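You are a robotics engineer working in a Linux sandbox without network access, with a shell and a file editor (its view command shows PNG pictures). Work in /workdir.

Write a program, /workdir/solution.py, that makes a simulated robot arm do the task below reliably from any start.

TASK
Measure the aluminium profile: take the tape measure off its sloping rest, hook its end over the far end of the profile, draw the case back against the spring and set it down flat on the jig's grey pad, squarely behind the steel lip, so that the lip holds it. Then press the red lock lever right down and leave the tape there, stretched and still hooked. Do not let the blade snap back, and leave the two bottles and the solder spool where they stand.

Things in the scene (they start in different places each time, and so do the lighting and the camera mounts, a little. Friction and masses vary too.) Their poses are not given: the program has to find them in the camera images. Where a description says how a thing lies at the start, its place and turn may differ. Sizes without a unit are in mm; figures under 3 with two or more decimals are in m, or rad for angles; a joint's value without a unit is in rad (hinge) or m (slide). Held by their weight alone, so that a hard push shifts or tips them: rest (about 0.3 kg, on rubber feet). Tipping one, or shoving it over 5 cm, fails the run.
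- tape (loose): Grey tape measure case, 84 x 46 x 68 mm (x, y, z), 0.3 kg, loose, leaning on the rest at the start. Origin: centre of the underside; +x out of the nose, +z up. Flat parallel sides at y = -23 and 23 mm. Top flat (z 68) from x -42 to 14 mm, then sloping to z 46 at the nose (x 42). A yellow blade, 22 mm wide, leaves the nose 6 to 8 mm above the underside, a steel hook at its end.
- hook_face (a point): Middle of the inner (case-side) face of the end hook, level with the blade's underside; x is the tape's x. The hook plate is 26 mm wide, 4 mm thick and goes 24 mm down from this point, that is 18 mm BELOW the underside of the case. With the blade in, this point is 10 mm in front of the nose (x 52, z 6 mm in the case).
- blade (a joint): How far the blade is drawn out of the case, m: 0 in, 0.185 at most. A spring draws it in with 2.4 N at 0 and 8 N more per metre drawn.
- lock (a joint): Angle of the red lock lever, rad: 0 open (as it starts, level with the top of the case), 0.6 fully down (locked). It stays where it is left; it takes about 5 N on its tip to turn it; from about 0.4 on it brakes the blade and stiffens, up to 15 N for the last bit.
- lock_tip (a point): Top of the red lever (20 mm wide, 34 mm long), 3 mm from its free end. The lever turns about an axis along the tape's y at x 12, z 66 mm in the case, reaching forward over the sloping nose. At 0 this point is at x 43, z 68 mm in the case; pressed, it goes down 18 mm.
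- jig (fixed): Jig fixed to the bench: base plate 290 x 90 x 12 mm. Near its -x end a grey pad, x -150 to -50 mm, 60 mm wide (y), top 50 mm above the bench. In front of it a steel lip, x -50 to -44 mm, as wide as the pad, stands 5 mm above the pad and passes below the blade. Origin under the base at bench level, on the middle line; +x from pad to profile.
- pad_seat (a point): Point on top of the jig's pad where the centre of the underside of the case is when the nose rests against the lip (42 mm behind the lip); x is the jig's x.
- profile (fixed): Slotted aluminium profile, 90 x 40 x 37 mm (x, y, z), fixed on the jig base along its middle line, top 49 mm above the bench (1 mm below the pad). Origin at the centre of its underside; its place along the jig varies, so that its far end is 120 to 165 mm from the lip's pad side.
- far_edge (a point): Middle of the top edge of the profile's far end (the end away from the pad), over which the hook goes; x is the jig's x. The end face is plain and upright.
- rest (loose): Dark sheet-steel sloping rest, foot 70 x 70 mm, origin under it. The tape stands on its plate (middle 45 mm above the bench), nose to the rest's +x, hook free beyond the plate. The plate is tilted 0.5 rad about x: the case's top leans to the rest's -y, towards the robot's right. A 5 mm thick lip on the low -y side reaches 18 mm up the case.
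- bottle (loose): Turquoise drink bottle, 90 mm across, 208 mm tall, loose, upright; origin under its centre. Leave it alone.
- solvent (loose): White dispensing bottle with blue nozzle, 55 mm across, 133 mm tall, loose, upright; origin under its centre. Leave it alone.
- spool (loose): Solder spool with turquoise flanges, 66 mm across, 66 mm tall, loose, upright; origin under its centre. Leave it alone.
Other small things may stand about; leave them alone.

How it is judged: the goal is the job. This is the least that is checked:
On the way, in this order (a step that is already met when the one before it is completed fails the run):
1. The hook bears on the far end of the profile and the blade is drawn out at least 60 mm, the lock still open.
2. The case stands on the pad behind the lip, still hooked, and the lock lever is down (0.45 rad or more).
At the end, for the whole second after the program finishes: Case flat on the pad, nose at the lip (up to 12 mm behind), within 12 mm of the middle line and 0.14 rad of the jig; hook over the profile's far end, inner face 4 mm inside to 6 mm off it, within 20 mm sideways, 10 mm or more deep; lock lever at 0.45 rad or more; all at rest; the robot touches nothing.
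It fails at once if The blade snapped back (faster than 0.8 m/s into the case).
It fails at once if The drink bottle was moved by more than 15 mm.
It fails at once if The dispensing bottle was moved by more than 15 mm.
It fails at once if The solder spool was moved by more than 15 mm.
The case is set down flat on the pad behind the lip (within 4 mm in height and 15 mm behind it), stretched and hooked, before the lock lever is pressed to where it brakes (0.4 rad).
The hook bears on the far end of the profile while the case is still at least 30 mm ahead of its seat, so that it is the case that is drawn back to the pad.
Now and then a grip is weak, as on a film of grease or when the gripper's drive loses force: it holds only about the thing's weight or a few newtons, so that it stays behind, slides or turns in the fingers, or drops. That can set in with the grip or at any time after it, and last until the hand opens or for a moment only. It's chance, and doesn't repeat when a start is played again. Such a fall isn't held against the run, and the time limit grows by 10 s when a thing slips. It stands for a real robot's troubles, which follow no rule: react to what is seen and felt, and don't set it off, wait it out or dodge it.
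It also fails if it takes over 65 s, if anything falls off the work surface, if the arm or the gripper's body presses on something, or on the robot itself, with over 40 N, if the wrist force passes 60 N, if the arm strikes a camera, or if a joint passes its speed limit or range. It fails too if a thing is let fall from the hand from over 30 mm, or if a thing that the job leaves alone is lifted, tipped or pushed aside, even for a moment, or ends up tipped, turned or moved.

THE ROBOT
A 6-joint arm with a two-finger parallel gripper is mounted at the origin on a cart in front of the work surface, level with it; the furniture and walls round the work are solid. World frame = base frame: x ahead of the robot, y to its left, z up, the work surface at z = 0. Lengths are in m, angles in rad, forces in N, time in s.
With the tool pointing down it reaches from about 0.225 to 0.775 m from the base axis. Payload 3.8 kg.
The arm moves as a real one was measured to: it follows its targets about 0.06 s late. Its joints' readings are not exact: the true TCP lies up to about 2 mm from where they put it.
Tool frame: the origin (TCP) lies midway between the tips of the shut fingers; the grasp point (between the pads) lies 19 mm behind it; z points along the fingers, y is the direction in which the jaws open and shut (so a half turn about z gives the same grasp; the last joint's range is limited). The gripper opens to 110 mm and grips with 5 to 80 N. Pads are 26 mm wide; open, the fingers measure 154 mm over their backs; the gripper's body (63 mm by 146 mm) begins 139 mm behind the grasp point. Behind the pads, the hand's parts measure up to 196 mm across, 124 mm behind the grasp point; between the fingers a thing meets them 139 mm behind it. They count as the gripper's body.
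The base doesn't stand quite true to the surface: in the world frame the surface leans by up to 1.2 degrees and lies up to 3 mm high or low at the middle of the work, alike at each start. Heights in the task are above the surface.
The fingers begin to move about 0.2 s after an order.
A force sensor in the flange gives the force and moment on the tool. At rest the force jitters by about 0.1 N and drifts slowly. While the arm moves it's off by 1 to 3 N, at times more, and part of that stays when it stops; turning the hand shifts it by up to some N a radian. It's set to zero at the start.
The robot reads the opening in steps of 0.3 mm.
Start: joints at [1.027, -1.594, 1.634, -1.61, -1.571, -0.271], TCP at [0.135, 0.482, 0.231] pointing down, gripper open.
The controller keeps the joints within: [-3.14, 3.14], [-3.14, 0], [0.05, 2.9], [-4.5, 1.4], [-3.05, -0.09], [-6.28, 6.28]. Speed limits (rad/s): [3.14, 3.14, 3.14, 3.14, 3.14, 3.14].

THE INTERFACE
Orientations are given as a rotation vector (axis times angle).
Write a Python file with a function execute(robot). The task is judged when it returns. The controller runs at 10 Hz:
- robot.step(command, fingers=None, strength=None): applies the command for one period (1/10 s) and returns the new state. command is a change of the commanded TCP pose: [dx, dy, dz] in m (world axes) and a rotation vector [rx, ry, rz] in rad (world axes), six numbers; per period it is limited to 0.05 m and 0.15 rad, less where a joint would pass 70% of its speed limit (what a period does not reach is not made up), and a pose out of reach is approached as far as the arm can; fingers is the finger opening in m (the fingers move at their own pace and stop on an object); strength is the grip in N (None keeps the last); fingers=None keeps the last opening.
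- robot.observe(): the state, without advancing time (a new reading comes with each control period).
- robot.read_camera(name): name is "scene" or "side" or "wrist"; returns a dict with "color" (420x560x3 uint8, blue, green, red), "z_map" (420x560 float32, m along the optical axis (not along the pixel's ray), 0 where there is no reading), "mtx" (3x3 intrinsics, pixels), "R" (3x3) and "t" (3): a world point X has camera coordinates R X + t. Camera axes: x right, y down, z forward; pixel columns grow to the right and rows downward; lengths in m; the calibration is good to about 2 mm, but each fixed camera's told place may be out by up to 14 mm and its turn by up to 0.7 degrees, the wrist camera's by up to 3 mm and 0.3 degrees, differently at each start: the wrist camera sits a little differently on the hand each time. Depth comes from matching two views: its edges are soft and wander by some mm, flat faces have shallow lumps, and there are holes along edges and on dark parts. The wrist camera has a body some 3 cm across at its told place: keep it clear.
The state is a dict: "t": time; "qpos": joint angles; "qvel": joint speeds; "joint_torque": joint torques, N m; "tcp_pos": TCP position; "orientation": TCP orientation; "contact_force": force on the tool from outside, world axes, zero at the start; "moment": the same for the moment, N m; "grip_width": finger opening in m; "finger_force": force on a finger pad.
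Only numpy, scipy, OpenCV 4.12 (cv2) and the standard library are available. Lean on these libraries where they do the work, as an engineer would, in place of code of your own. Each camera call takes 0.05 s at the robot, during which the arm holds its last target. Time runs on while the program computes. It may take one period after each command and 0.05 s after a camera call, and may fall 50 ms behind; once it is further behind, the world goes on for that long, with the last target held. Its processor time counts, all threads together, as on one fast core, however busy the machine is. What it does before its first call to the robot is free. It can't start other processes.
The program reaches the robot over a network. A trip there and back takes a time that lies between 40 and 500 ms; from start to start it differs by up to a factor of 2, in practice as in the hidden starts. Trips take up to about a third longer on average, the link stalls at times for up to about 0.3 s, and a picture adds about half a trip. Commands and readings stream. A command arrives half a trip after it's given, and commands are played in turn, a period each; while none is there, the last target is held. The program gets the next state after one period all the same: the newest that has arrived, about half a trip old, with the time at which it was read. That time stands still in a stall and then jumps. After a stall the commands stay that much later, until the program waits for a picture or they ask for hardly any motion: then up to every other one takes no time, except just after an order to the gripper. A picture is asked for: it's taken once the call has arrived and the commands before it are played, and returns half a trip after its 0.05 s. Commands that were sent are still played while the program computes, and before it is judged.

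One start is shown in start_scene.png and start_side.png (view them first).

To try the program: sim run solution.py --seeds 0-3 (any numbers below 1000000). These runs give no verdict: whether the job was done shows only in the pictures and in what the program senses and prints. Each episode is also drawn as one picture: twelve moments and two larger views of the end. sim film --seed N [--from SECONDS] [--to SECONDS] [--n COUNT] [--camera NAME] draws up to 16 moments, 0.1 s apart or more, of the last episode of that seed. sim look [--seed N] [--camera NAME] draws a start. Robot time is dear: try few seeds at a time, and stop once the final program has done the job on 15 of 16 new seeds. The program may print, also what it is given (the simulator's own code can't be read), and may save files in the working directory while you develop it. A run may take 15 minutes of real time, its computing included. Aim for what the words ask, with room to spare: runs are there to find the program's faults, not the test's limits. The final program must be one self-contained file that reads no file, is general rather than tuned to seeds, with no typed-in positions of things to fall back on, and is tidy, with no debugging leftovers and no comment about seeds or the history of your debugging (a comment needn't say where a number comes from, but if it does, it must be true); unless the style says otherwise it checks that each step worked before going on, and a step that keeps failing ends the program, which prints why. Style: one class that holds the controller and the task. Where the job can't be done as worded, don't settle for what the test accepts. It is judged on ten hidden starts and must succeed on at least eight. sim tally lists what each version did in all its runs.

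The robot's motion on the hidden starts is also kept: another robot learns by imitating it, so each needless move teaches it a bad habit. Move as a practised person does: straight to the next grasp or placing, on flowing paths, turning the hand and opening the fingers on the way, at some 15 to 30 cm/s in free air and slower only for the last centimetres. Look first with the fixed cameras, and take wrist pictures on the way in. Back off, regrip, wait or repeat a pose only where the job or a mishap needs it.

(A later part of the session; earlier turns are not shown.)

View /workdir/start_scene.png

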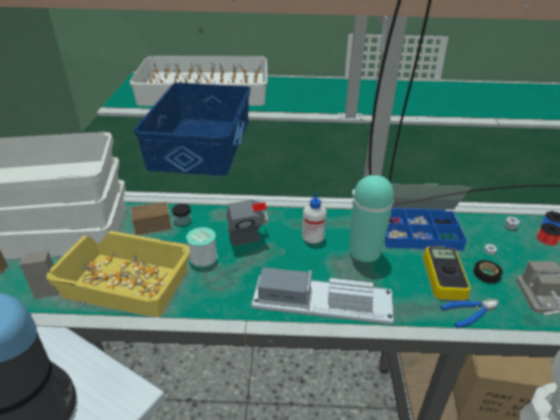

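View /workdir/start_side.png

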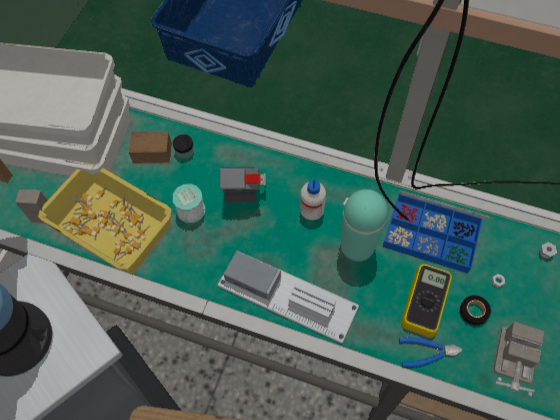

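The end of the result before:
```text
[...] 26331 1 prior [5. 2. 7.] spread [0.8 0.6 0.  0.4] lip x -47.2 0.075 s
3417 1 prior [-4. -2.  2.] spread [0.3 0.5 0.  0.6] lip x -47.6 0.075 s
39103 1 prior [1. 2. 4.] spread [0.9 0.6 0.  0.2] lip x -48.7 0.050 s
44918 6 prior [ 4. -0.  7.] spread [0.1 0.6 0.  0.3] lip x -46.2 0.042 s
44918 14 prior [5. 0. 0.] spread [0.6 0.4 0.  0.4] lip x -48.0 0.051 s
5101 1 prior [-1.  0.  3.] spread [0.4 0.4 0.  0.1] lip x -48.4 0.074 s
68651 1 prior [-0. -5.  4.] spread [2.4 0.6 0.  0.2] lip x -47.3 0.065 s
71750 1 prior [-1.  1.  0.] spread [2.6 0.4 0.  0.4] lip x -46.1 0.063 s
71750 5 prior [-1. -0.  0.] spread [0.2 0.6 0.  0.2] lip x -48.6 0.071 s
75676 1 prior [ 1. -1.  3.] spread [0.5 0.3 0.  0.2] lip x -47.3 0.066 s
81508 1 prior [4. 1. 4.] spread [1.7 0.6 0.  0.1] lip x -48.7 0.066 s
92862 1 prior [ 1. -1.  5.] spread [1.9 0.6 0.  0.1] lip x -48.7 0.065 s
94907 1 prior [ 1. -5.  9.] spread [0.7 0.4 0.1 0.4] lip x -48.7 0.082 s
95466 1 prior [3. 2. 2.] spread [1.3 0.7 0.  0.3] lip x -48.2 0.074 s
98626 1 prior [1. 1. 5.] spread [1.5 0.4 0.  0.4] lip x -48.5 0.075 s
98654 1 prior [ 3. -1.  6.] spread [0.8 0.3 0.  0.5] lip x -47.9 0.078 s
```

```bash
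cd /workdir && cat -n solution.py | sed -n 1,460p
```

```bash
cd /workdir && cat -n solution.py | sed -n 460,900p
```

```bash
cd /workdir && cat jt.py lv.py tail.py; ls data | wc -l; sim tally
```

```text
     1	"""Hook a tape measure over a profile, seat its case behind the jig's lip and lock it.
     2	
     3	Poses are 4x4 matrices; lengths are in m, angles in rad, forces in N.
     4	A fixed camera gives the rough layout; the wrist camera refines it on the way in.
     5	"""
     6	from itertools import product
     7	from types import SimpleNamespace
     8	
     9	import cv2
    10	import numpy as np
    11	from scipy import ndimage
    12	from scipy.optimize import least_squares
    13	from scipy.spatial.transform import Rotation
    14	
    15	PERIOD = 0.1
    16	FAST, CARRY, STEADY, NEAR, CREEP = 0.28, 0.2, 0.13, 0.07, 0.008  # m/s
    17	TURN_RATE = 1.1  # rad/s
    18	ATTEMPTS = 6
    19	
    20	# Boxes are (low corner, high corner) in the tape's or the jig's frame.
    21	CASE = ((-0.042, -0.023, 0.0), (0.042, 0.023, 0.068))
    22	LEVER = ((0.012, -0.010, 0.064), (0.046, 0.010, 0.068))
    23	HOOK = ((0.042, -0.013, -0.018), (0.056, 0.013, 0.009))
    24	BASE = ((-0.160, -0.045, -0.05), (0.130, 0.045, 0.012))
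    25	PAD = ((-0.150, -0.030, -0.05), (-0.044, 0.030, 0.050))  # runs on under the lip: no inner face to fit to
    26	LIP = ((-0.050, -0.030, -0.05), (-0.044, 0.030, 0.055))
    27	PROFILE = ((-0.090, -0.020, -0.05), (0.0, 0.020, 0.049))  # x from its far end
    28	
    29	NOSE_X, HOOK_DROP = 0.042, 0.018
    30	LIP_X, LIP_TOP, PAD_TOP, PROFILE_TOP = -0.050, 0.055, 0.050, 0.049
    31	CASE_MIDDLE = (0.0, 0.0, 0.034)
    32	LEVER_AXIS = np.array([0.012, 0.0, 0.066])
    33	LEVER_MIDDLE = np.array([0.029, 0.0, 0.068])
    34	REST_TILT = 0.5
    35	UPRIGHT = 0.7  # least cosine of the case's tilt at which it is gripped from above
    36	DIP = 0.07  # nose-down pitch that keeps the hook deep while the case clears the lip
    37	
    38	GRIP_FORCE = 60.0
    39	PRESS_FORCE = 19.0
    40	OPENING, WIDE_OPEN = 0.078, 0.11
    41	PRESS_OPENING = 0.012  # the fingertips straddle the nose's middle, which stops shut ones short
    42	EMPTY_WIDTH = 0.036
    43	GRASP_DEPTH = 0.019
    44	FINGER_FRONT = -0.011  # tool x at which the wrist camera should see the fingers' near faces
    45	WRIST_BEHIND_TCP = 0.341
    46	WRIST_LINK, WRIST_HOUSING = 0.1, 0.06
    47	WRIST_REACH = (0.34, 0.83)  # any nearer, the elbow leans back into the furniture
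    48	SWING_HEIGHT = 0.33  # the fingertips clear the furniture round the start
    49	SEARCH_HEIGHT = 0.25  # the fingertips clear the bottles
    50	CARRY_HEIGHT = 0.115  # of the case: the hook clears the spool and the jig
    51	UP = np.array([0.0, 0.0, 1.0])
    52	
    53	
    54	class TapeTask:
    55	    """The controller and the task.
    56	
    57	    A RuntimeError marks a step that did not work and is tried again, a LookupError a dead end.
    58	    """
    59	
    60	    def __init__(self, robot):
    61	        self.robot = robot
    62	        self.state = robot.observe()
    63	        self.target = self.measured_pose()
    64	        self.mount = None                 # wrist camera in the tool frame, as told
    65	        self.mount_error = np.zeros(3)    # by how much it sees things displaced, tool frame
    66	        self.tape = None                  # tape in the world, where it last stood
    67	        self.held = None                  # tape in the tool frame, while gripped
    68	        self.jig = None
    69	        self.far_end = None               # x of the profile's far end in the jig frame
    70	        self.jig_measured = False         # whether the wrist camera has refined the two
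    71	        self.obstacles = None             # points on the things standing about
    72	        self.shelf = None                 # frame on the shelf's lower front edge, x into the shelf
    73	
    74	    # ---------------------------------------------------------------- geometry
    75	
    76	    @staticmethod
    77	    def pose(xyz=(0, 0, 0), yaw=0.0, pitch=0.0, roll=0.0):
    78	        T = np.eye(4)
    79	        T[:3, :3] = Rotation.from_euler("ZYX", [yaw, pitch, roll]).as_matrix()
    80	        T[:3, 3] = xyz
    81	        return T
    82	
    83	    @staticmethod
    84	    def twist(shift, rotvec):
    85	        T = np.eye(4)
    86	        T[:3, :3] = cv2.Rodrigues(np.asarray(rotvec, float))[0]
    87	        T[:3, 3] = shift
    88	        return T
    89	
    90	    @staticmethod
    91	    def placed(T, position):
    92	        T = T.copy()
    93	        T[:3, 3] = position
    94	        return T
    95	
    96	    def shifted(self, T, shift):
    97	        return self.placed(T, T[:3, 3] + shift)
    98	
    99	    def turned(self, T, rotvec, pivot):
   100	        """T turned about a point of the world."""
   101	        return self.twist(pivot, rotvec) @ self.shifted(T, -pivot)
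   102	
   103	    @staticmethod
   104	    def local(T, points):
   105	        return (points - T[:3, 3]) @ T[:3, :3]
   106	
   107	    @staticmethod
   108	    def world(T, points):
   109	        return np.asarray(points) @ T[:3, :3].T + T[:3, 3]
   110	
   111	    @staticmethod
   112	    def turn_between(A, B):
   113	        return Rotation.from_matrix(B[:3, :3] @ A[:3, :3].T).as_rotvec()
   114	
   115	    def is_near(self, A, B, distance, angle):
   116	        return np.linalg.norm(A[:3, 3] - B[:3, 3]) < distance and np.linalg.norm(self.turn_between(A, B)) < angle
   117	
   118	    @staticmethod
   119	    def heading(T):
   120	        return np.arctan2(T[1, 0], T[0, 0])
   121	
   122	    @staticmethod
   123	    def thinned(points, count):
   124	        return points[np.linspace(0, len(points) - 1, min(count, len(points))).astype(int)]
   125	
   126	    @staticmethod
   127	    def box_distance(points, box):
   128	        """Signed distance from points to a box, negative inside."""
   129	        d = np.maximum(np.asarray(box[0]) - points, points - np.asarray(box[1]))
   130	        deepest = np.maximum(np.maximum(d[:, 0], d[:, 1]), d[:, 2])
   131	        out = np.maximum(d, 0)
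   132	        return np.sqrt(np.einsum("ij,ij->i", out, out)) + np.minimum(deepest, 0)
   133	
   134	    def case_distance(self, points):
   135	        sloping_nose = (points[:, 0] - 0.014) * 0.618 + (points[:, 2] - 0.068) * 0.786
   136	        return np.maximum(self.box_distance(points, CASE), sloping_nose)
   137	
   138	    def jig_distance(self, points, far_end):
   139	        """Signed distance to the jig, the profile or the bench under them."""
   140	        parts = [self.box_distance(points, box) for box in (BASE, PAD, LIP)]
   141	        parts.append(self.box_distance(points - (far_end, 0, 0), PROFILE))
   142	        return np.minimum.reduce(parts + [points[:, 2]])
   143	
   144	    def clearance(self, tool, opening):
   145	        """Room round the hand at a pose, counted up to 2 cm; negative if the arm can't go there."""
   146	        wrist = self.world(tool, (0, 0, -WRIST_BEHIND_TCP))
   147	        if not WRIST_REACH[0] < np.hypot(*wrist[:2]) < WRIST_REACH[1] or self.headroom(tool) < 0:
   148	            return -1.0
   149	        half = opening / 2
   150	        points = self.local(tool, self.obstacles)
   151	        camera = np.linalg.norm(points - self.mount[:3, 3], axis=1) - 0.03
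   152	        points[:, 1] = abs(points[:, 1])
   153	        tips = ((-0.013, half, -0.04), (0.013, half + 0.012, 0.0))
   154	        fingers = ((-0.018, half, -0.143), (0.018, half + 0.022, -0.04))
   155	        body = ((-0.032, -0.098, -0.30), (0.032, 0.098, -0.143))
   156	        return min(0.02, camera.min(), *(self.box_distance(points, box).min() for box in (tips, fingers, body)))
   157	
   158	    def headroom(self, tool):
   159	        """Room between the arm's wrist and the shelf over the back of the bench."""
   160	        if self.shelf is None:
   161	            return np.inf
   162	        wrist, along = self.world(tool, (0, 0, -WRIST_BEHIND_TCP)), tool[:3, 2]
   163	        inward = np.cross(along, np.cross(along, wrist * (1, 1, 0)))
   164	        joints = np.array([wrist, wrist + WRIST_LINK * along, wrist + WRIST_LINK * inward / np.linalg.norm(inward)])
   165	        return self.box_distance(self.local(self.shelf, joints), ((0, -9, 0), (9, 9, 9))).min() - WRIST_HOUSING
   166	
   167	    def before_shelf(self, tool):
   168	        """The pose, drawn in if need be until the wrist is well in front of the shelf at any height."""
   169	        if self.shelf is None:
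   170	            return tool
   171	        depth = self.local(self.shelf, self.world(tool, (0, 0, -WRIST_BEHIND_TCP)))[0]
   172	        return self.shifted(tool, -self.shelf[:3, 0] * max(0.0, depth + 0.1))
   173	
   174	    def nose_at(self, x, z, pitch=0.0):
   175	        """Tape pose over the jig's middle line with the nose's lower edge at (x, z)."""
   176	        return self.jig @ self.pose((x, 0, z), pitch=pitch) @ self.pose((-NOSE_X, 0, 0))
   177	
   178	    def nose_on_jig(self, tape):
   179	        return self.local(self.jig, self.world(tape, (NOSE_X, 0, 0)))
   180	
   181	    def grasp_on_case(self, lean):
   182	        """Tool pose in the tape's frame: jaws across the sides, above the rest's lip, camera over the nose."""
   183	        return self.pose((-0.003, 0, 0.046), pitch=np.pi + lean) @ self.pose((0, 0, GRASP_DEPTH))
   184	
   185	    def tool_for(self, tape):
   186	        return tape @ np.linalg.inv(self.held)
   187	
   188	    def entry_to(self, tool):
   189	        """Where the fingertips are just clear of the case, on their way to or from a grasp."""
   190	        return self.shifted(tool @ self.pose((0, 0, -0.04)), 0.015 * UP)
   191	
   192	    # -------------------------------------------------------------- perception
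   193	
   194	    def look(self, camera):
   195	        """Take a picture and return it as world points with colour masks."""
   196	        shot = self.robot.read_camera(camera)
   197	        self.state = self.robot.observe()
   198	        eye = np.eye(4)
   199	        eye[:3, :3] = shot["R"].T
   200	        eye[:3, 3] = -shot["R"].T @ shot["t"]
   201	        tool, stride = None, 1
   202	        if camera == "wrist":
   203	            if self.mount is None:
   204	                self.mount = np.linalg.inv(self.measured_pose()) @ eye
   205	            tool, stride = eye @ np.linalg.inv(self.mount), 2
   206	            eye = self.shifted(eye, -tool[:3, :3] @ self.mount_error)
   207	        depth = shot["z_map"][::stride, ::stride].copy()
   208	        rows, cols = np.indices(depth.shape)
   209	        K = shot["mtx"] / [[stride], [stride], [1]]
   210	        rays = np.dstack([(cols - K[0, 2]) / K[0, 0], (rows - K[1, 2]) / K[1, 1], np.ones(depth.shape)])
   211	        points = self.world(eye, (rays * depth[..., None]).reshape(-1, 3)).reshape(rays.shape)
   212	        hue, sat, val = cv2.split(cv2.cvtColor(shot["color"][::stride, ::stride].copy(), cv2.COLOR_BGR2HSV))
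   213	        radius = np.hypot(points[..., 0], points[..., 1])
   214	        valid = (depth > 0) & (points[..., 0] > 0.2) & (radius > 0.25) & (radius < 0.85)
   215	        depth_jump = cv2.morphologyEx(cv2.medianBlur(depth, 3), cv2.MORPH_GRADIENT, np.ones((3, 3)))
   216	        return SimpleNamespace(
   217	            points=points, depth=depth, eye=eye, K=K, tool=tool,
   218	            solid=valid & (depth_jump < 0.02),
   219	            wood=(depth > 0) & (depth_jump < 0.02) & (hue < 20) & (sat > 40) & (val > 50),
   220	            grey=valid & (sat < 75),
   221	            red=valid & ((hue < 7) | (hue > 172)) & (sat > 130) & (val > 40),
   222	            yellow=valid & (hue > 13) & (hue < 38) & (sat > 110),
   223	            mat=valid & (hue > 75) & (hue < 95) & (sat > 100) & (abs(points[..., 2]) < 0.045))
   224	
   225	    def calibrate_mount(self, view):
   226	        """Find the wrist camera's offset on the hand from where it sees the open fingers."""
   227	        half = self.state["grip_width"] / 2
   228	        x, y, z = self.local(view.tool, view.points[view.solid]).T
   229	        band = (z > -0.055) & (z < -0.015)
   230	        front = x[band & (abs(abs(y) - half - 0.007) < 0.003) & (x < 0)]
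   231	        inner = [y[band & (abs(x - 0.002) < 0.005) & (abs(side * y - half) < 0.008)] for side in (-1, 1)]
   232	        if min(len(front), *map(len, inner)) > 10:
   233	            error = np.array([np.median(front) - FINGER_FRONT, np.mean([np.median(face) for face in inner]), 0])
   234	            self.mount_error = np.clip(error, -0.005, 0.005)
   235	            view.points -= view.tool[:3, :3] @ self.mount_error
   236	
   237	    @staticmethod
   238	    def blobs(mask, least):
   239	        """Connected parts of a mask with at least so many pixels, the largest first."""
   240	        _, labels, stats, _ = cv2.connectedComponentsWithStats(mask.astype(np.uint8), connectivity=4)
   241	        order = 1 + np.argsort(-stats[1:, cv2.CC_STAT_AREA])
   242	        return [labels == i for i in order if stats[i, cv2.CC_STAT_AREA] >= least]
   243	
   244	    def find_bench(self, view):
   245	        """Fit the bench's plane; return a frame that lies on it, z up."""
   246	        points = self.thinned(view.points[view.mat], 2000)
   247	        if len(points) < 200:
   248	            raise RuntimeError("the bench is not in view")
   249	        A = np.c_[points[:, :2], np.ones(len(points))]
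   250	        keep = np.ones(len(points), bool)
   251	        for tolerance in (0.012, 0.006, 0.003, 0.003):
   252	            a, b, c = np.linalg.lstsq(A[keep], points[keep, 2], rcond=None)[0]
   253	            keep = abs(A @ (a, b, c) - points[:, 2]) < tolerance
   254	        return self.pose((0, 0, c), pitch=-np.arctan(a), roll=np.arctan(b))
   255	
   256	    def find_shelf(self, view):
   257	        """Fit a line to the shelf's wooden edge; return a frame on it, or None if none is in view."""
   258	        points = view.points[view.wood]
   259	        points = self.thinned(points[(points[:, 2] > 0.4) & (points[:, 0] > 0.4) & (points[:, 0] < 1.1)], 1500)
   260	        if len(points) < 150:
   261	            return None
   262	        dx, dy, x, y = cv2.fitLine(points[:, :2].astype(np.float32), cv2.DIST_L1, 0, 0.001, 0.001).ravel()
   263	        away = np.sign(dy * x - dx * y)
   264	        shelf = self.pose((x, y, 0), yaw=np.arctan2(-away * dx, away * dy))
   265	        edge = self.local(shelf, points)
   266	        edge = edge[abs(edge[:, 0]) < 0.03]
   267	        if len(edge) < 0.6 * len(points):
   268	            return None
   269	        front, underside = np.percentile(edge[:, 0], 2), np.percentile(edge[:, 2], 8)
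   270	        return shelf @ self.pose((front, 0, underside))
   271	
   272	    def spot_tape_on_rest(self, view, bench):
   273	        """Rough pose of the leaning tape from its red lever and the grey case behind it."""
   274	        points = self.local(bench, view.points)
   275	        high = points[view.grey & (points[..., 2] > 0.08)]
   276	        for blob in self.blobs(view.red & (points[..., 2] > 0.078) & (points[..., 2] < 0.135), 15):
   277	            lever = np.median(points[blob], axis=0)
   278	            top = high[np.linalg.norm(high - lever, axis=1) < 0.08]
   279	            if len(top) > blob.sum():
   280	                ahead = lever - top.mean(axis=0)
   281	                at_lever = self.pose(lever, yaw=np.arctan2(ahead[1], ahead[0]), roll=REST_TILT)
   282	                return bench @ at_lever @ self.pose(-LEVER_MIDDLE)
   283	        raise RuntimeError("the tape is not in view")
   284	
   285	    def fit_tape(self, view, guess, gates=(0.015, 0.005), with_lever=True):
   286	        """Fit the case, and the open lever, to the points near a guess; None if they don't match."""
   287	        middle = self.world(guess, CASE_MIDDLE)
   288	        grey, red = (points[np.linalg.norm(points - middle, axis=1) < 0.09]
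   289	                     for points in (view.points[view.grey & view.solid], view.points[view.red & view.solid]))
   290	        tape = guess
   291	        for gate in gates:
   292	            case = self.local(tape, grey)
   293	            case = self.thinned(case[(abs(self.case_distance(case)) < gate) & (case[:, 2] > 0.022)], 500)
   294	            lever = self.local(tape, red)
   295	            lever = self.thinned(lever[self.box_distance(lever, LEVER) < 2 * gate], 150 if with_lever else 0)
   296	            if len(case) < 100 or (with_lever and len(lever) == 0):
   297	                return None
   298	
   299	            def residuals(p):
   300	                move = self.twist(p[:3], p[3:] * 20)
   301	                return np.r_[self.case_distance(self.local(move, case)),
   302	                             self.box_distance(self.local(move, lever), LEVER), 0.02 * p]
   303	
   304	            fit = least_squares(residuals, np.zeros(6), loss="soft_l1", f_scale=0.001,
   305	                                x_scale=0.005, max_nfev=12, ftol=1e-3)
   306	            tape = tape @ self.twist(fit.x[:3], fit.x[3:] * 20)
   307	        if np.mean(abs(fit.fun) < 0.002) < 0.75:
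   308	            return None
   309	        return self.centred_on_lever(view, tape)
   310	
   311	    def centred_on_lever(self, view, tape):
   312	        """Seen from above, the lever's colour marks the middle line more sharply than depth does."""
   313	        points = self.local(tape, view.points[view.red])
   314	        lever = points[self.box_distance(points, ((0.012, -0.016, 0.046), (0.048, 0.016, 0.072))) < 0]
   315	        if len(lever) < 60 or tape[:3, 2] @ view.tool[:3, 2] > -0.9:
   316	            return tape
   317	        return tape @ self.pose((0, lever[:, 1].mean(), 0))
   318	
   319	    def tape_score(self, view, tape, tolerance):
   320	        """Share of the case's outline that is seen as grey on its surface, less the share seen through."""
   321	        grid = np.mgrid[-0.038:0.04:0.0095, -0.019:0.02:0.0095, 0.004:0.066:0.01].reshape(3, -1).T
   322	        inside = self.local(view.eye, self.world(tape, grid[self.case_distance(grid) < -0.002]))
   323	        cols, rows, _ = np.rint(view.K @ (inside / inside[:, 2:]).T).astype(int)
   324	        framed = (rows >= 0) & (rows < view.depth.shape[0]) & (cols >= 0) & (cols < view.depth.shape[1])
   325	        pixels = rows[framed], cols[framed]
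   326	        off = abs(self.case_distance(self.local(tape, view.points[pixels])))
   327	        matched = view.grey[pixels] & (off < tolerance)
   328	        seen_through = view.depth[pixels] > inside[framed, 2] + tolerance
   329	        return (matched.sum() - seen_through.sum()) / len(inside)
   330	
   331	    def guess_tape(self, view, attitudes, tolerance, least):
   332	        """Try each attitude with its lever on each red patch; return the poses, the likeliest first."""
   333	        guesses = []
   334	        for blob in self.blobs(view.red, 8)[:4]:
   335	            lever = np.median(view.points[blob], axis=0)
   336	            for attitude in attitudes:
   337	                upper_edge = (0, LEVER[1][1] * attitude[2, 1] ** 3, 0)  # all that shows of it from the side
   338	                tape = self.placed(attitude, lever - attitude[:3, :3] @ (LEVER_MIDDLE + upper_edge))
   339	                if self.local(self.jig, self.world(tape, CASE_MIDDLE))[2] > 0.012:
   340	                    guesses.append((self.tape_score(view, tape, tolerance), tape))
   341	        return [tape for score, tape in sorted(guesses, key=lambda guess: -guess[0]) if score > least]
   342	
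   343	    def search_tape(self, view, attitudes):
   344	        """Find the tape in a wrist picture, lying in about one of the attitudes; None if it isn't there."""
   345	        fits = [self.fit_tape(view, guess, gates) for guess in self.guess_tape(view, attitudes, 0.005, least=0.2)[:5]
   346	                for gates in ((0.005, 0.003), (0.015, 0.005))]
   347	        scored = [(self.tape_score(view, tape, 0.003), tape) for tape in fits if tape is not None]
   348	        score, tape = max(scored, key=lambda fit: fit[0], default=(0, None))
   349	        return tape if score > 0.5 else None
   350	
   351	    def spot_jig(self, view, bench):
   352	        """Rough pose of the jig, and x of the far end, from the pad's and the profile's tops."""
   353	        points = self.local(bench, view.points)
   354	        level = ndimage.binary_opening(view.grey & (points[..., 2] > 0.033) & (points[..., 2] < 0.062))
   355	        tops = [cv2.minAreaRect(points[blob][:, :2].astype(np.float32)) for blob in self.blobs(level, 200)]
   356	        pairs = []
   357	        for (pad, pad_size, _), (profile, profile_size, _) in product(tops, tops):
   358	            span = np.subtract(profile, pad)
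   359	            misfit = abs(np.r_[sorted(pad_size), sorted(profile_size)] - (0.060, 0.106, 0.040, 0.090)).sum()
   360	            if 0.10 < np.linalg.norm(span) < 0.19 and misfit < 0.07:
   361	                pairs.append((misfit, pad, tuple(span)))
   362	        if not pairs:
   363	            raise RuntimeError("the jig is not in view")
   364	        _, pad, span = min(pairs)
   365	        pad_middle = (PAD[0][0] + PAD[1][0]) / 2
   366	        jig = bench @ self.pose((*pad, 0), yaw=np.arctan2(span[1], span[0])) @ self.pose((-pad_middle, 0, 0))
   367	        return jig, pad_middle + np.linalg.norm(span) - PROFILE[0][0] / 2
   368	
   369	    def fit_jig(self, view):
   370	        """Refine the jig's pose and the profile's place from a wrist picture."""
   371	        bench = self.find_bench(view)
   372	        rough = np.linalg.inv(bench) @ self.jig
   373	        jig = bench @ self.pose((*rough[:2, 3], 0), yaw=self.heading(rough))
   374	        far_end = self.far_end
   375	        seen = view.points[view.solid & (view.grey | view.mat)]
   376	        for margin, scale in ((0.025, 0.004), (0.008, 0.001)):
   377	            points = self.local(jig, seen)
   378	            around = (self.box_distance(points * (1, 1, 0), BASE) < margin) & (points[:, 2] < 0.062)
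   379	            points = self.thinned(points[around], 2500)
   380	            if len(points) < 500:
   381	                raise RuntimeError("the jig is not in the wrist camera's view")
   382	
   383	            def residuals(p):
   384	                moved = self.local(self.twist(p[:3], (0, 0, p[3] * 10)), points)
   385	                return np.r_[self.jig_distance(moved, far_end + p[4]), 0.05 * p]
   386	
   387	            fit = least_squares(residuals, np.zeros(5), loss="soft_l1", f_scale=scale,
   388	                                x_scale=0.005, max_nfev=12, ftol=1e-3)
   389	            jig = jig @ self.twist(fit.x[:3], (0, 0, fit.x[3] * 10))
   390	            far_end += fit.x[4]
   391	        if np.mean(abs(fit.fun) < 0.003) < 0.8 or not 0.110 < far_end - LIP_X < 0.175:
   392	            raise RuntimeError("the jig does not match what the wrist camera sees")
   393	        self.jig, self.far_end, self.jig_measured = jig, far_end, True
   394	
   395	    def standing_things(self, view, bench, tape):
   396	        """Points on everything that rises from the bench, but for the tape and its rest."""
   397	        points = view.points[view.solid]
   398	        height = self.local(bench, points)[:, 2]
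   399	        points = points[(height > 0.025) & (height < 0.24)]
   400	        if view.tool is not None:
   401	            points = points[self.local(view.tool, points)[:, 2] > 0.012]
   402	        tape_and_rest = ((-0.056, -0.038, -0.06), (0.068, 0.038, 0.082))
   403	        points = points[self.box_distance(self.local(tape, points), tape_and_rest) > 0]
   404	        cells = np.floor(points / 0.008).astype(np.int64) @ (1, 1000, 1000000)
   405	        return points[np.unique(cells, return_index=True)[1]]
   406	
   407	    def is_stretched(self, view, tape):
   408	        """Whether yellow blade shows well in front of the nose."""
   409	        ahead = ((NOSE_X + 0.02, -0.015, -0.005), (NOSE_X + 0.2, 0.015, 0.02))
   410	        return np.sum(self.box_distance(self.local(tape, view.points[view.yellow]), ahead) < 0) > 30
   411	
   412	    def is_seated(self, tape):
   413	        """Whether the case stands flat and square on the pad, its nose at the lip."""
   414	        x, y, z = self.nose_on_jig(tape)
   415	        roll, pitch, yaw = abs(self.turn_between(self.jig, tape) @ self.jig[:3, :3])
   416	        return (-0.008 < x - LIP_X < 0.003 and abs(y) < 0.008 and abs(z - PAD_TOP) < 0.003
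   417	                and max(roll, pitch) < 0.06 and yaw < 0.09)
   418	
   419	    def lever_angle(self, view, tape):
   420	        """The lock lever's angle, from the slope of its top."""
   421	        x, y, z = (self.local(tape, view.points[ndimage.binary_erosion(view.red)]) - LEVER_AXIS).T
   422	        top = (abs(y) < 0.007) & (x > 0.004) & (np.hypot(x, z) < 0.029)
   423	        if top.sum() < 15:
   424	            raise RuntimeError("the lock lever is not in view")
   425	        return -np.arctan(np.polyfit(x[top], z[top], 1)[0])
   426	
   427	    # ------------------------------------------------------------------ motion
   428	
   429	    def measured_pose(self):
   430	        return self.twist(self.state["tcp_pos"], self.state["orientation"])
   431	
   432	    def step(self, pose=None, fingers=None):
   433	        """Play one period, and notice if the tape has left the fingers."""
   434	        pose = self.target if pose is None else pose
   435	        command = np.r_[pose[:3, 3] - self.target[:3, 3], self.turn_between(self.target, pose)]
   436	        self.state = self.robot.step(command, fingers, GRIP_FORCE)
   437	        self.target = pose
   438	        if self.held is not None and self.state["grip_width"] < EMPTY_WIDTH:
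   439	            self.held = None
   440	            raise RuntimeError("the tape slipped out of the fingers")
   441	
   442	    def glide(self, *legs, fingers=None, fingers_after=0.0, blend=0.4, limit=20.0, watch_grip=False):
   443	        """Run through (pose, speed) legs in one flowing move; stop on meeting a force.
   444	
   445	        Each leg is a ramp in time, smoothed over `blend` seconds so that it flows into the next.
   446	        """
   447	        start = previous = self.target
   448	        shifts, turns, times = [], [], []
   449	        for pose, speed in legs:
   450	            shifts.append(pose[:3, 3] - previous[:3, 3])
   451	            turns.append(self.turn_between(previous, pose))
   452	            times.append(max(np.linalg.norm(shifts[-1]) / speed, np.linalg.norm(turns[-1]) / TURN_RATE, 1e-3))
   453	            previous = pose
   454	        begins = np.cumsum(times) - times
   455	        delays = np.linspace(0, blend, 17)[1:-1]
   456	        weights = np.hanning(17)[1:-1]
   457	        ticks = int(np.ceil((sum(times) + 0.85 * blend) / PERIOD))
   458	        unloaded = self.state["contact_force"]
   459	        for tick in range(1, ticks + 1):
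   460	            elapsed = tick * PERIOD if tick < ticks else np.inf
```

```text
   460	            elapsed = tick * PERIOD if tick < ticks else np.inf
   461	            ramps = np.clip((elapsed - delays[:, None] - begins) / times, 0, 1)
   462	            pose = start
   463	            for share, shift, turn in zip(np.average(ramps, axis=0, weights=weights), shifts, turns):
   464	                pose = self.shifted(self.turned(pose, share * turn, pose[:3, 3]), share * shift)
   465	            self.step(pose, fingers if elapsed > fingers_after else None)
   466	            push = self.state["contact_force"] - unloaded
   467	            if np.linalg.norm(push) > limit:
   468	                self.step(self.shifted(self.measured_pose(), 0.004 * push / np.linalg.norm(push)))
   469	                raise RuntimeError("the hand met something on its way")
   470	            if watch_grip and self.state["finger_force"] < 0.6 * GRIP_FORCE:
   471	                raise RuntimeError("the grip has gone weak")
   472	
   473	    def feel(self, direction, reach, unloaded, speed=CREEP):
   474	        """Creep along a direction up to a light touch; return whether there was one."""
   475	        for _ in range(int(np.ceil(reach / (speed * PERIOD)))):
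   476	            self.step(self.shifted(self.target, direction * speed * PERIOD))
   477	            if (unloaded - self.state["contact_force"]) @ direction > 3.5:
   478	                overshoot = (self.target[:3, 3] - self.state["tcp_pos"]) @ direction
   479	                self.step(self.shifted(self.target, -0.8 * overshoot * direction))
   480	                return True
   481	        return False
   482	
   483	    def wait_for(self, done, fingers):
   484	        """Give the fingers an order and wait until the state meets a condition."""
   485	        for _ in range(int(1.5 / PERIOD)):
   486	            self.step(fingers=fingers)
   487	            if done(self.state):
   488	                return True
   489	        return False
   490	
   491	    def grip(self, tool, opening, width):
   492	        """Reach in to a tool pose and close on the tape, which is so wide there."""
   493	        legs = [(tool, STEADY)]
   494	        if not self.is_near(self.target, tool, 0.025, 0.3):
   495	            legs.insert(0, (self.entry_to(tool), CARRY))
   496	        self.glide(*legs, fingers=opening, limit=15.0)
   497	        closed = self.wait_for(lambda state: state["finger_force"] > 0.7 * GRIP_FORCE, fingers=0.0)
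   498	        if not closed or abs(self.state["grip_width"] - width) > 0.007:
   499	            raise RuntimeError("the fingers did not close firmly on the case")
   500	        self.held = np.linalg.inv(tool) @ self.tape
   501	
   502	    def release(self, opening=0.064):
   503	        self.tape, self.held = self.target @ self.held, None
   504	        if not self.wait_for(lambda state: state["grip_width"] > opening - 0.016, fingers=opening):
   505	            raise RuntimeError("the fingers did not open")
   506	
   507	    # ----------------------------------------------------------------- the job
   508	
   509	    def survey(self):
   510	        """Find the tape, the jig and the things round them with a fixed camera."""
   511	        for camera in ("side", "scene"):
   512	            view = self.look(camera)
   513	            try:
   514	                bench = self.find_bench(view)
   515	                self.tape = self.spot_tape_on_rest(view, bench)
   516	                self.jig, self.far_end = self.spot_jig(view, bench)
   517	            except RuntimeError as reason:
   518	                problem = reason
   519	                continue
   520	            self.obstacles = self.standing_things(view, bench, self.tape)
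   521	            self.shelf = self.find_shelf(view)
   522	            return
   523	        raise problem
   524	
   525	    def swing_to_tape(self):
   526	        """Rise, swing out of the corner the arm starts in and cross to above the tape, turning on the way."""
   527	        above = self.tape @ self.pose((0, 0, 0.04), roll=-0.6 * REST_TILT) @ self.pose((0, 0, 0.13), pitch=np.pi)
   528	        above = self.before_shelf(above)
   529	        risen = self.placed(self.target, (*self.target[:2, 3], SWING_HEIGHT))
   530	        out = self.world(self.pose(yaw=-0.33), risen[:3, 3] * (1.06, 1.06, 1))
   531	        across = np.r_[0.45 * out[:2] + 0.55 * above[:2, 3], SWING_HEIGHT - 0.02]
   532	        turn = self.turn_between(risen, above)
   533	        legs = [self.placed(self.twist(place, share * turn) @ risen, place)
   534	                for place, share in ((out, 0.2), (across, 0.62))]
   535	        self.glide(*((pose, FAST) for pose in (risen, *legs, above)),
   536	                   fingers=OPENING, fingers_after=1.0, blend=0.5, limit=25.0)
   537	
   538	    def sight_tape(self):
   539	        """Measure the tape with the wrist camera, and correct the fixed camera's layout by it."""
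   540	        view = self.look("wrist")
   541	        self.calibrate_mount(view)
   542	        bench = self.find_bench(view)
   543	        tape = self.fit_tape(view, self.spot_tape_on_rest(view, bench), gates=(0.02, 0.01, 0.005))
   544	        if tape is None:
   545	            raise RuntimeError("the tape does not match what the wrist camera sees")
   546	        correction = self.world(tape, LEVER_MIDDLE) - self.world(self.tape, LEVER_MIDDLE)
   547	        self.tape = tape
   548	        self.jig = self.shifted(self.jig, correction)
   549	        self.obstacles = np.r_[self.obstacles + correction, self.standing_things(view, bench, tape)]
   550	
   551	    def pick(self):
   552	        """Grip the case, leaning the hand only as far as room demands, here and along the jig."""
   553	        places = (self.tape, self.nose_at(self.far_end, LIP_TOP), self.nose_at(LIP_X, PAD_TOP))
   554	        options = []
   555	        for lean in (0.0, -0.15, 0.15, -0.3, 0.3, -0.45):
   556	            grasp = self.grasp_on_case(lean)
   557	            options.append((min(self.clearance(place @ grasp, OPENING) for place in places), lean, grasp))
   558	            if options[-1][0] > 0.015:
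   559	                break
   560	        room, _, grasp = max(options, key=lambda option: option[0] - 0.01 * abs(option[1]))
   561	        if room < -0.005:
   562	            raise LookupError("there is no room for the hand at the tape")
   563	        self.grip(self.tape @ grasp, OPENING, 2 * CASE[1][1])
   564	
   565	    def check_hold(self, view, slack):
   566	        """Measure how the tape sits in the fingers; it may have moved by `slack` at most."""
   567	        tape = self.fit_tape(view, view.tool @ self.held)
   568	        if tape is None:
   569	            raise RuntimeError("the tape has slipped in the fingers")
   570	        before, self.held = self.held, np.linalg.inv(view.tool) @ tape
   571	        moved = np.linalg.norm(self.world(self.held, CASE_MIDDLE) - self.world(before, CASE_MIDDLE))
   572	        if moved > slack or np.linalg.norm(self.turn_between(before, self.held)) > 14 * slack:
   573	            raise RuntimeError("the tape has slipped in the fingers")
   574	        return tape
   575	
   576	    def carry(self):
   577	        """Lift the tape and bring it over the pad, where the wrist camera sees lip and profile past it."""
   578	        eye = (np.linalg.inv(self.held) @ self.mount)[:3, 3]
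   579	        hidden_to = max(x + (x - eye[0]) * (z + CARRY_HEIGHT - PAD_TOP) / (eye[2] - z)
   580	                        for x, _, z in (HOOK[1], LEVER[1]))
   581	        lookout = self.nose_at(LIP_X - 0.02 - hidden_to + NOSE_X, CARRY_HEIGHT)
   582	        clear = self.entry_to(self.target)
   583	        lifted = self.shifted(clear, UP * max(0.0, CARRY_HEIGHT - 0.015 - (clear @ self.held)[2, 3]))
   584	        self.glide((clear, STEADY), (lifted, CARRY), (self.tool_for(lookout), CARRY), watch_grip=True)
   585	        view = self.look("wrist")
   586	        self.fit_jig(view)
   587	        self.check_hold(view, slack=0.006)
   588	
   589	    def draw(self, *lead_in):
   590	        """Draw the case back over the lip, and see that the blade came out."""
   591	        over_profile = self.nose_at(LIP_X + 0.05, LIP_TOP + 0.005, DIP)
   592	        behind_lip = self.nose_at(LIP_X - 0.008, LIP_TOP + 0.006, DIP)
   593	        legs = [*lead_in, (behind_lip, STEADY)]
   594	        if self.nose_on_jig(lead_in[-1][0])[0] > LIP_X + 0.05:
   595	            legs.insert(-1, (over_profile, STEADY))
   596	        self.glide(*((self.tool_for(tape), speed) for tape, speed in legs), limit=15.0, watch_grip=True)
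   597	        view = self.look("wrist")
   598	        if not self.is_stretched(view, self.check_hold(view, slack=0.012)):
   599	            raise RuntimeError("the hook did not catch")
   600	        if not self.is_near(self.target @ self.held, behind_lip, 0.003, 0.06):
   601	            self.glide((self.tool_for(behind_lip), NEAR), blend=0.2)
   602	
   603	    def hook_and_draw(self):
   604	        """Lower the hook a centimetre beyond the far end, ease it on and draw back."""
   605	        lead_in = [(self.nose_at(self.far_end, PROFILE_TOP + 0.005, DIP), NEAR),
   606	                   (self.nose_at(self.far_end - 0.018, PROFILE_TOP + 0.005, DIP), 0.05)]
   607	        if self.nose_on_jig(self.target @ self.held)[2] > PROFILE_TOP + HOOK_DROP:
   608	            lead_in.insert(0, (self.nose_at(self.far_end, PROFILE_TOP + HOOK_DROP + 0.016, DIP), CARRY))
   609	        self.draw(*lead_in)
   610	
   611	    def seat(self):
   612	        """Lower the case flat, ease it against the lip and down on the pad, and let go."""
   613	        ahead, up = self.jig[:3, 0], self.jig[:3, 2]
   614	        unloaded = self.state["contact_force"]
   615	        for gap in (0.005, 0.011):
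   616	            self.glide((self.tool_for(self.nose_at(LIP_X - gap, PAD_TOP + 0.002)), 0.05), blend=0.3, limit=35.0)
   617	            if (self.state["contact_force"] - unloaded) @ up < 5.0:
   618	                self.feel(ahead, gap + 0.003, unloaded)
   619	                break
   620	            self.glide((self.shifted(self.target, 0.007 * up), NEAR),  # it has come down on the lip
   621	                       (self.tool_for(self.nose_at(LIP_X - 0.011, LIP_TOP + 0.004)), NEAR), blend=0.2, limit=45.0)
   622	        touched = self.feel(-up, 0.012, unloaded)
   623	        if not touched or self.nose_on_jig(self.target @ self.held)[2] > PAD_TOP + 0.003:
   624	            raise RuntimeError("the case did not come down flat on the pad")
   625	        self.release()
   626	
   627	    def over_lever(self, height):
   628	        """Tool pose with the fingertips' rear corners over the outer part of the lever."""
   629	        return self.tape @ self.pose((0.043, 0, height), pitch=np.pi)
   630	
   631	    def inspect(self):
   632	        """See that the case is seated and stretched; return the lever's angle."""
   633	        view = self.look("wrist")
   634	        tape = self.fit_tape(view, self.tape, with_lever=False)
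   635	        if tape is None or not self.is_seated(tape) or not self.is_stretched(view, tape):
   636	            raise RuntimeError("the tape is not stretched and seated behind the lip")
   637	        self.tape = tape
   638	        return self.lever_angle(view, tape)
   639	
   640	    def press(self, force):
   641	        """Push the lever down, ever slower as it stiffens, up to a force; then open and rise."""
   642	        up = self.jig[:3, 2]
   643	        unloaded = self.state["contact_force"]
   644	        if not self.wait_for(lambda state: state["grip_width"] < 0.04, fingers=PRESS_OPENING):
   645	            raise RuntimeError("the fingers did not close")
   646	        self.glide((self.over_lever(0.071), NEAR), (self.over_lever(0.059), 0.04), blend=0.3)
   647	        for _ in range(int(3.0 / PERIOD)):
   648	            short = force - (self.state["contact_force"] - unloaded) @ up
   649	            if short < 1.0 or self.local(self.tape, self.target[:3, 3])[2] < 0.044:
   650	                break
   651	            self.step(self.shifted(self.target, -up * np.clip(0.00011 * short, 0.0003, 0.0014)))
   652	        self.glide((self.shifted(self.target, 0.005 * up), 0.05), (self.over_lever(0.14), CARRY),
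   653	                   fingers=OPENING, blend=0.3, limit=45.0)
   654	
   655	    def lock(self):
   656	        """Rise off the case, check its seat, and press the lever until it is seen to be down."""
   657	        clear = self.placed(self.target, (*self.target[:2, 3], self.world(self.tape, (0, 0, 0.078))[2]))
   658	        legs = [(clear, STEADY)] if clear[2, 3] > self.target[2, 3] else []
   659	        self.glide(*legs, (self.over_lever(0.088), STEADY), blend=0.3)
   660	        self.inspect()
   661	        for force in (PRESS_FORCE, PRESS_FORCE + 5):
   662	            self.press(force)
   663	            angle = self.inspect()
   664	            if angle > 0.53:
   665	                return angle
   666	        raise RuntimeError(f"the lock lever went down only {angle:.2f} rad")
   667	
   668	    # ---------------------------------------------------------------- mishaps
   669	
   670	    def put_down(self):
   671	        """Set a badly held tape on the jig, or back where it stood, to grip it afresh."""
   672	        view = self.look("wrist")
   673	        tape = self.search_tape(view, [view.tool @ self.held @ self.pose(pitch=pitch)
   674	                                       for pitch in np.arange(-1.2, 1.3, 0.15)])
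   675	        if tape is not None and self.is_near(tape, self.tape, 0.005, 0.1):
   676	            self.tape, self.held = tape, None
   677	            return
   678	        if tape is not None and self.is_near(tape, view.tool @ self.held, 0.07, 1.4):
   679	            self.held = np.linalg.inv(view.tool) @ tape
   680	        if self.state["grip_width"] < EMPTY_WIDTH:
   681	            self.held = None
   682	            return
   683	        tape = self.target @ self.held
   684	        x, _, z = self.nose_on_jig(tape)
   685	        stretched = self.is_stretched(view, tape)
   686	        if stretched and x < LIP_X - 0.002:
   687	            self.seat()
   688	            return
   689	        if stretched:
   690	            route = [self.nose_at(x, LIP_TOP + 0.005, DIP), self.nose_at(self.far_end - 0.015, LIP_TOP, DIP),
   691	                     self.nose_at(self.far_end - 0.004, PROFILE_TOP + 0.003)]
   692	        else:
   693	            stand = self.nose_at(self.far_end - 0.002, PROFILE_TOP) if self.jig_measured else self.tape
   694	            route = [stand @ self.pose((0, 0, 0.003))]
   695	            if np.linalg.norm(self.local(stand, tape[:3, 3])[:2]) > 0.015:
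   696	                route[:0] = [self.shifted(tape, UP * max(0.0, 0.1 - z)), stand @ self.pose((0, 0, 0.04))]
   697	        speeds = [STEADY] * (len(route) - 1) + [NEAR]
   698	        self.glide(*zip(map(self.tool_for, route), speeds))
   699	        self.feel(-route[-1][:3, 2], 0.025, self.state["contact_force"], speed=2 * CREEP)
   700	        self.release()
   701	
   702	    def find_tape_again(self):
   703	        """Open the hand and look for the tape, first where it last stood; return whether it is stretched."""
   704	        opening = WIDE_OPEN if self.state["grip_width"] > OPENING + 0.002 else OPENING
   705	        tape = None
   706	        if opening == OPENING and np.linalg.norm(self.world(self.tape, CASE_MIDDLE) - self.target[:3, 3]) < 0.12:
   707	            self.wait_for(lambda state: state["grip_width"] > 0.06, fingers=opening)
   708	            view = self.look("wrist")
   709	            tape = self.fit_tape(view, self.tape, with_lever=False)
   710	        if tape is None or not self.is_near(tape, self.tape, 0.018, 0.2) or tape[2, 2] < UPRIGHT:
   711	            view, tape = self.search_from_above(opening)
   712	        self.tape = tape
   713	        return self.is_stretched(view, tape)
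   714	
   715	    def search_from_above(self, opening):
   716	        """Rise to find the tape however it lies, then move over it for a close picture."""
   717	        tilts = [self.pose(pitch=pitch) for pitch in (0, -0.2, -np.pi / 2)]
   718	        tilts += [self.pose(roll=side * roll) for side in (1, -1) for roll in (REST_TILT, 1.2, np.pi / 2, 1.9)]
   719	        attitudes = [self.twist((0, 0, 0), yaw * UP) @ tilt
   720	                     for yaw in np.arange(0, 2 * np.pi, np.pi / 16) for tilt in tilts]
   721	        clear = self.entry_to(self.target)
   722	        jaws = self.target[:3, 1]
   723	        overhead = self.pose((*clear[:2, 3], SEARCH_HEIGHT), yaw=np.arctan2(-jaws[0], jaws[1]), pitch=np.pi)
   724	        overhead = self.before_shelf(overhead @ self.pose((0.06, 0, 0)))  # back, so the fingers hide less
   725	        legs = [(clear, STEADY)] if self.target[2, 3] < 0.12 else []
   726	        self.glide(*legs, (overhead, CARRY), fingers=opening, limit=30.0)
   727	        tape = self.search_tape(self.look("wrist"), attitudes)
   728	        if tape is None:
   729	            tape = next(iter(self.guess_tape(self.look("side"), attitudes, 0.01, least=0.55)), None)
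   730	        if tape is None:
   731	            raise LookupError("the tape cannot be found")
   732	        middle = self.world(tape, CASE_MIDDLE)
   733	        if tape[2, 2] > UPRIGHT:
   734	            overhead = self.pose(yaw=self.heading(tape), pitch=np.pi)
   735	        legs = [(self.before_shelf(self.placed(overhead, (*middle[:2], SEARCH_HEIGHT))), CARRY)]
   736	        lower = self.before_shelf(self.placed(overhead, middle + 0.13 * UP))
   737	        if self.clearance(lower, opening) > 0.015:
   738	            legs.append((lower, CARRY))
   739	        self.glide(*legs)
   740	        view = self.look("wrist")
   741	        tape = self.search_tape(view, [tape] + attitudes)
   742	        if tape is None:
   743	            raise LookupError("the tape is not where it was glimpsed")
   744	        self.obstacles = np.r_[self.obstacles, self.standing_things(view, self.find_bench(view), tape)]
   745	        return view, tape
   746	
   747	    def stand_up(self):
   748	        """Turn a fallen tape upright: grip it along a level axis, lift it and roll the hand about that."""
   749	        on_side = abs(self.tape[2, 1]) > 0.7
   750	        axis = self.tape[:3, 0 if on_side else 1]
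   751	        top = self.tape[:3, 2]
   752	        angle = np.arctan2(axis @ np.cross(top, UP), top @ UP)
   753	        if abs(angle) > 2.0:
   754	            raise LookupError("the tape lies upside down")
   755	        pivot = self.world(self.tape, (0, 0.006 * np.sign(self.tape[2, 1]) * on_side, CASE_MIDDLE[2]))
   756	        opening, width = (WIDE_OPEN, 2 * CASE[1][0]) if on_side else (OPENING, 2 * CASE[1][1])
   757	        rise = UP * (CASE_MIDDLE[2] + HOOK_DROP - CASE[1][1] - 0.006) * on_side
   758	        endings = []  # moves of the tape that leave it upright, with the room they leave for the next grasp
   759	        for yaw, aside in product((0, 1, -1, 2, -2, 3), (0, 0.03, -0.03)):
   760	            move = self.turned(self.turned(np.eye(4), angle * axis, pivot), yaw * UP, pivot)
   761	            move = self.shifted(move, rise + aside * (move @ self.tape)[:3, 1])
   762	            endings.append((move, self.clearance(move @ self.tape @ self.grasp_on_case(0), OPENING), abs(yaw)))
   763	        options = []
   764	        for share, side in product((0.5, 0.35, 0.65), (1, -1)):
   765	            down = Rotation.from_rotvec(-share * angle * axis).apply(axis * axis[2] - UP)
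   766	            down /= np.linalg.norm(down)
   767	            start = np.eye(4)
   768	            start[:3] = np.c_[np.cross(side * axis, down), side * axis, down, pivot + GRASP_DEPTH * down]
   769	            ready = self.shifted(self.entry_to(start), 0.035 * UP)
   770	            room_to_grip = min(self.clearance(ready, opening), self.clearance(start, opening))
   771	            for move, room_after, yaw in endings:
   772	                room = min(room_to_grip, self.clearance(move @ start, opening), room_after)
   773	                effort = np.linalg.norm(self.turn_between(self.target, start)) + yaw
   774	                options.append((room - 0.002 * effort, room, ready, start, move @ start))
   775	        _, room, ready, start, end = max(options, key=lambda option: option[0])
   776	        if room < -0.005:
   777	            raise LookupError("there is no room to stand the tape up")
   778	        self.glide((self.before_shelf(self.shifted(ready, 0.02 * UP)), CARRY), (ready, CARRY), fingers=opening)
   779	        self.grip(start, opening, width)
   780	        self.glide((self.shifted(start, 0.04 * UP), STEADY), (self.shifted(end, 0.025 * UP), STEADY),
   781	                   (self.shifted(end, 0.008 * UP), NEAR))
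   782	        self.feel(-UP, 0.035, self.state["contact_force"], speed=2 * CREEP)
   783	        self.release(opening)
   784	
   785	    def take_up_again(self):
   786	        """After a mishap, bring the tape to its seat from wherever it now is."""
   787	        if self.held is not None and self.state["grip_width"] > OPENING:
   788	            self.feel(-UP, 0.06, self.state["contact_force"], speed=3 * CREEP)
   789	            self.release(WIDE_OPEN)
   790	        elif self.held is not None:
   791	            self.put_down()
   792	        stretched = self.find_tape_again()
   793	        if self.tape[2, 2] < UPRIGHT:
   794	            self.stand_up()
   795	            stretched = self.find_tape_again()
   796	        if self.tape[2, 2] < UPRIGHT:
   797	            raise RuntimeError("the tape did not stay upright")
   798	        if stretched and self.is_seated(self.tape):
   799	            return
   800	        self.pick()
   801	        x, y, z = self.nose_on_jig(self.tape)
   802	        if stretched:
   803	            self.draw((self.shifted(self.tape, UP * max(0.0, LIP_TOP + 0.005 - z)), NEAR))
   804	        else:
   805	            on_profile = abs(x - self.far_end) < 0.015 and abs(y) < 0.015 and z > PROFILE_TOP - 0.005
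   806	            if not (on_profile and self.jig_measured):
   807	                self.carry()
   808	            self.hook_and_draw()
   809	        self.seat()
   810	
   811	    def attempt(self, first):
   812	        if first:
   813	            self.sight_tape()
   814	            self.pick()
   815	            self.carry()
   816	            self.hook_and_draw()
   817	            self.seat()
   818	        else:
   819	            self.take_up_again()
   820	        angle = self.lock()
   821	        x, y, _ = 1000 * (self.nose_on_jig(self.tape) - (LIP_X, 0, 0))
   822	        print(f"Done: nose {-x:.1f} mm behind the lip and {abs(y):.1f} mm off the middle line, lever at "
   823	              f"{angle:.2f} rad, far end {1000 * (self.far_end - LIP_X):.0f} mm from the lip.")
   824	
   825	    def run(self):
   826	        try:
   827	            self.survey()
   828	            self.swing_to_tape()
   829	            for count in range(ATTEMPTS):
   830	                try:
   831	                    self.attempt(first=count == 0)
   832	                    return
   833	                except RuntimeError as reason:
   834	                    print(f"At {self.state['t']:.1f} s: {reason}.")
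   835	            print(f"Stopped: the job failed {ATTEMPTS} times.")
   836	        except (RuntimeError, LookupError) as reason:
   837	            print(f"Stopped: {reason}.")
   838	
   839	
   840	def execute(robot):
   841	    TapeTask(robot).run()
```

```text
from lv import *
import glob,time
rng=np.random.default_rng(0)
for f in sorted(glob.glob('data/r*.pkl')):
    tag=f[6:-4];st,pics=pickle.load(open(f,'rb'));W=[p for p in pics if p['name']=='wrist']
    for i,w in enumerate(W):
        k=w['task']
        if k['held'] is None or not(.105<T.world(T.twist(w['s']['tcp_pos'],w['s']['orientation']),k['held'][:3,3])[2]<.135) or i+1>=len(W) or np.allclose(W[i+1]['task']['jig'],k['jig']): continue
        t,v,c,_=load(tag,i);J,F=t.jig,t.far_end;t.fit_jig(v);J0,F0=t.jig,t.far_end;e=[];t0=time.process_time()
        for n in range(12):
            t.jig=J0@T.pose((*rng.uniform(-.016,.016,2),0),yaw=rng.uniform(-.05,.05));t.far_end=F0+rng.uniform(-.007,.007)
            try: t.fit_jig(v);e.append([*(T.local(J0,T.world(t.jig,(-.05,0,.05)))-(-.05,0,.05)),T.local(J0,T.world(t.jig,(t.far_end,0,.05)))[0]-F0])
            except RuntimeError: e.append([.099]*4)
        p=T.local(J0,v.points[v.solid])*1e3;m=(abs(p[:,1])<27)&(p[:,2]>53)&(p[:,2]<58)&(abs(p[:,0]+47)<12)
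        print(tag,i,'prior',(T.local(J0,J[:3,3])*1e3).round(),'spread',(abs(np.array(e)).max(0)*1e3).round(1),'lip x %.1f'%np.median(p[m,0]),'%.3f s'%((time.process_time()-t0)/12))
from u import *
import sys,solution as S
T=S.TapeTask
class Fake:
    def observe(s): return s.cur['s']
    def read_camera(s,n): return s.cur
def load(tag,i):
    st,pics=pickle.load(open(f'data/r{tag}.pkl','rb'));w=[p for p in pics if p['name']=='wrist']
    r=Fake();r.cur=w[i];t=T(r);vars(t).update(w[i]['task']);return t,t.look('wrist'),w[i],pics
if __name__=='__main__':
  for tag in sys.argv[1:]:
    for i in (3,4):
        t,v,c,pics=load(tag,i);tape,_=t.fit_tape(v,t.tape,(.012,.005),i==3)
        P,ok=cloud(c);p=T.local(tape,P[ok])*1000
        print(tag,i,round(t.lever_angle(v,tape),3))
        for nm,m in(('mid',abs(p[:,1])<5),('side',(abs(p[:,1])>15)&(abs(p[:,1])<19))):
            print('  ',nm,np.array([np.median(p[m&(abs(p[:,0]-x)<1)&(p[:,2]>40),2]) for x in range(4,44,3)]).round(1))
    # fingertip in tool frame
    t,v,c,pics=load(tag,3);P,ok=cloud(c);q=T.local(v.tool,P)*1000;h=cv2.cvtColor(c['color'],cv2.COLOR_BGR2HSV)
    m=(h[...,0]>10)&(h[...,0]<24)&(h[...,1]>140);m[:225]=0;m[:,:200]=0;m[:,380:]=0;m&=ok&(q[...,2]<2)
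    K=c['mtx'];E=t.mount
    for side in(-1,1):
        vv,uu=np.nonzero(m&(q[...,1]*side>10));j=vv.argmin();r=E[:3,:3]@np.linalg.inv(K)@[uu[j],vv[j],1];print('  tip',(E[:3,3]-r*E[2,3]/r[2])*1000,q[vv[j]+6,uu[j]])

import pickle as _pk
FAULT=None
class _Log:
    def __init__(s,r): s.r=r; s.states=[]; s.pics=[]; s.n=0; s.fault=None
    def observe(s): return s.r.observe()
    def step(s,c,f=None,st=None):
        if s.task.held is not None or s.n: s.n+=1
        if s.fault:
            f,st=s.fault(s,f,st)
        o=s.r.step(c,f,st); s.states.append(dict(o,cmd=np.array(c),f=f,tgt=s.task.target[:3,3].copy())); return o
    def read_camera(s,n):
        o=s.r.read_camera(n); s.pics.append(dict(o,name=n,s=s.r.observe(),k=len(s.states),task={k:v for k,v in vars(s.task).items() if k not in('robot',)})); return o
def execute(robot):
    np.set_printoptions(precision=4,suppress=True,linewidth=150)
    L=_Log(robot); L.task=TapeTask(L); L.fault=FAULT
    try: L.task.run()
    finally:
        tag=int(L.pics[0]['color'].astype(np.int64).sum()%100000); print('log',tag,L.task.mount_error,len(L.pics),'pics')
        _pk.dump((L.states,L.pics),open(f'/workdir/data/r{tag}.pkl','wb'))
27
versions 1-18: 40 runs
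version 19, dev.py: 1 runs, on seeds 21; peak wrist force 20 N, highest fall 0 mm, largest shift of a thing to be left alone 0 mm
version 20, dev.py: 1 runs, on seeds 20; peak wrist force 21 N, highest fall 0 mm, largest shift of a thing to be left alone 0 mm
version 21, dev.py: 1 runs, on seeds 22; peak wrist force 20 N, highest fall 28 mm, largest shift of a thing to be left alone 0 mm
version 22, dev.py: 1 runs, on seeds 20; peak wrist force 8 N, highest fall 58 mm, largest shift of a thing to be left alone 4 mm
version 23, dev.py: 1 runs, on seeds 23; peak wrist force 42 N, highest fall 34 mm, largest shift of a thing to be left alone 14 mm
version 24, dev.py: 1 runs, on seeds 20; peak wrist force 64 N, highest fall 58 mm, largest shift of a thing to be left alone 9 mm
version 25, dev.py: 1 runs, on seeds 23; peak wrist force 5 N, highest fall 27 mm, largest shift of a thing to be left alone 13 mm
version 26, dev.py: 1 runs, on seeds 18; peak wrist force 25 N, highest fall 18 mm, largest shift of a thing to be left alone 0 mm
version 27, dev.py: 1 runs, on seeds 20; peak wrist force 13 N, highest fall 58 mm, largest shift of a thing to be left alone 7 mm
version 28, dev.py: 1 runs, on seeds 21; peak wrist force 5 N, highest fall 32 mm, largest shift of a thing to be left alone 4 mm
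version 29, dev.py: 1 runs, on seeds 20; peak wrist force 20 N, highest fall 58 mm, largest shift of a thing to be left alone 6 mm
version 30, dev.py: 1 runs, on seeds 19; peak wrist force 5 N, highest fall 52 mm, largest shift of a thing to be left alone 0 mm
The program as it stands hasn't run.
```

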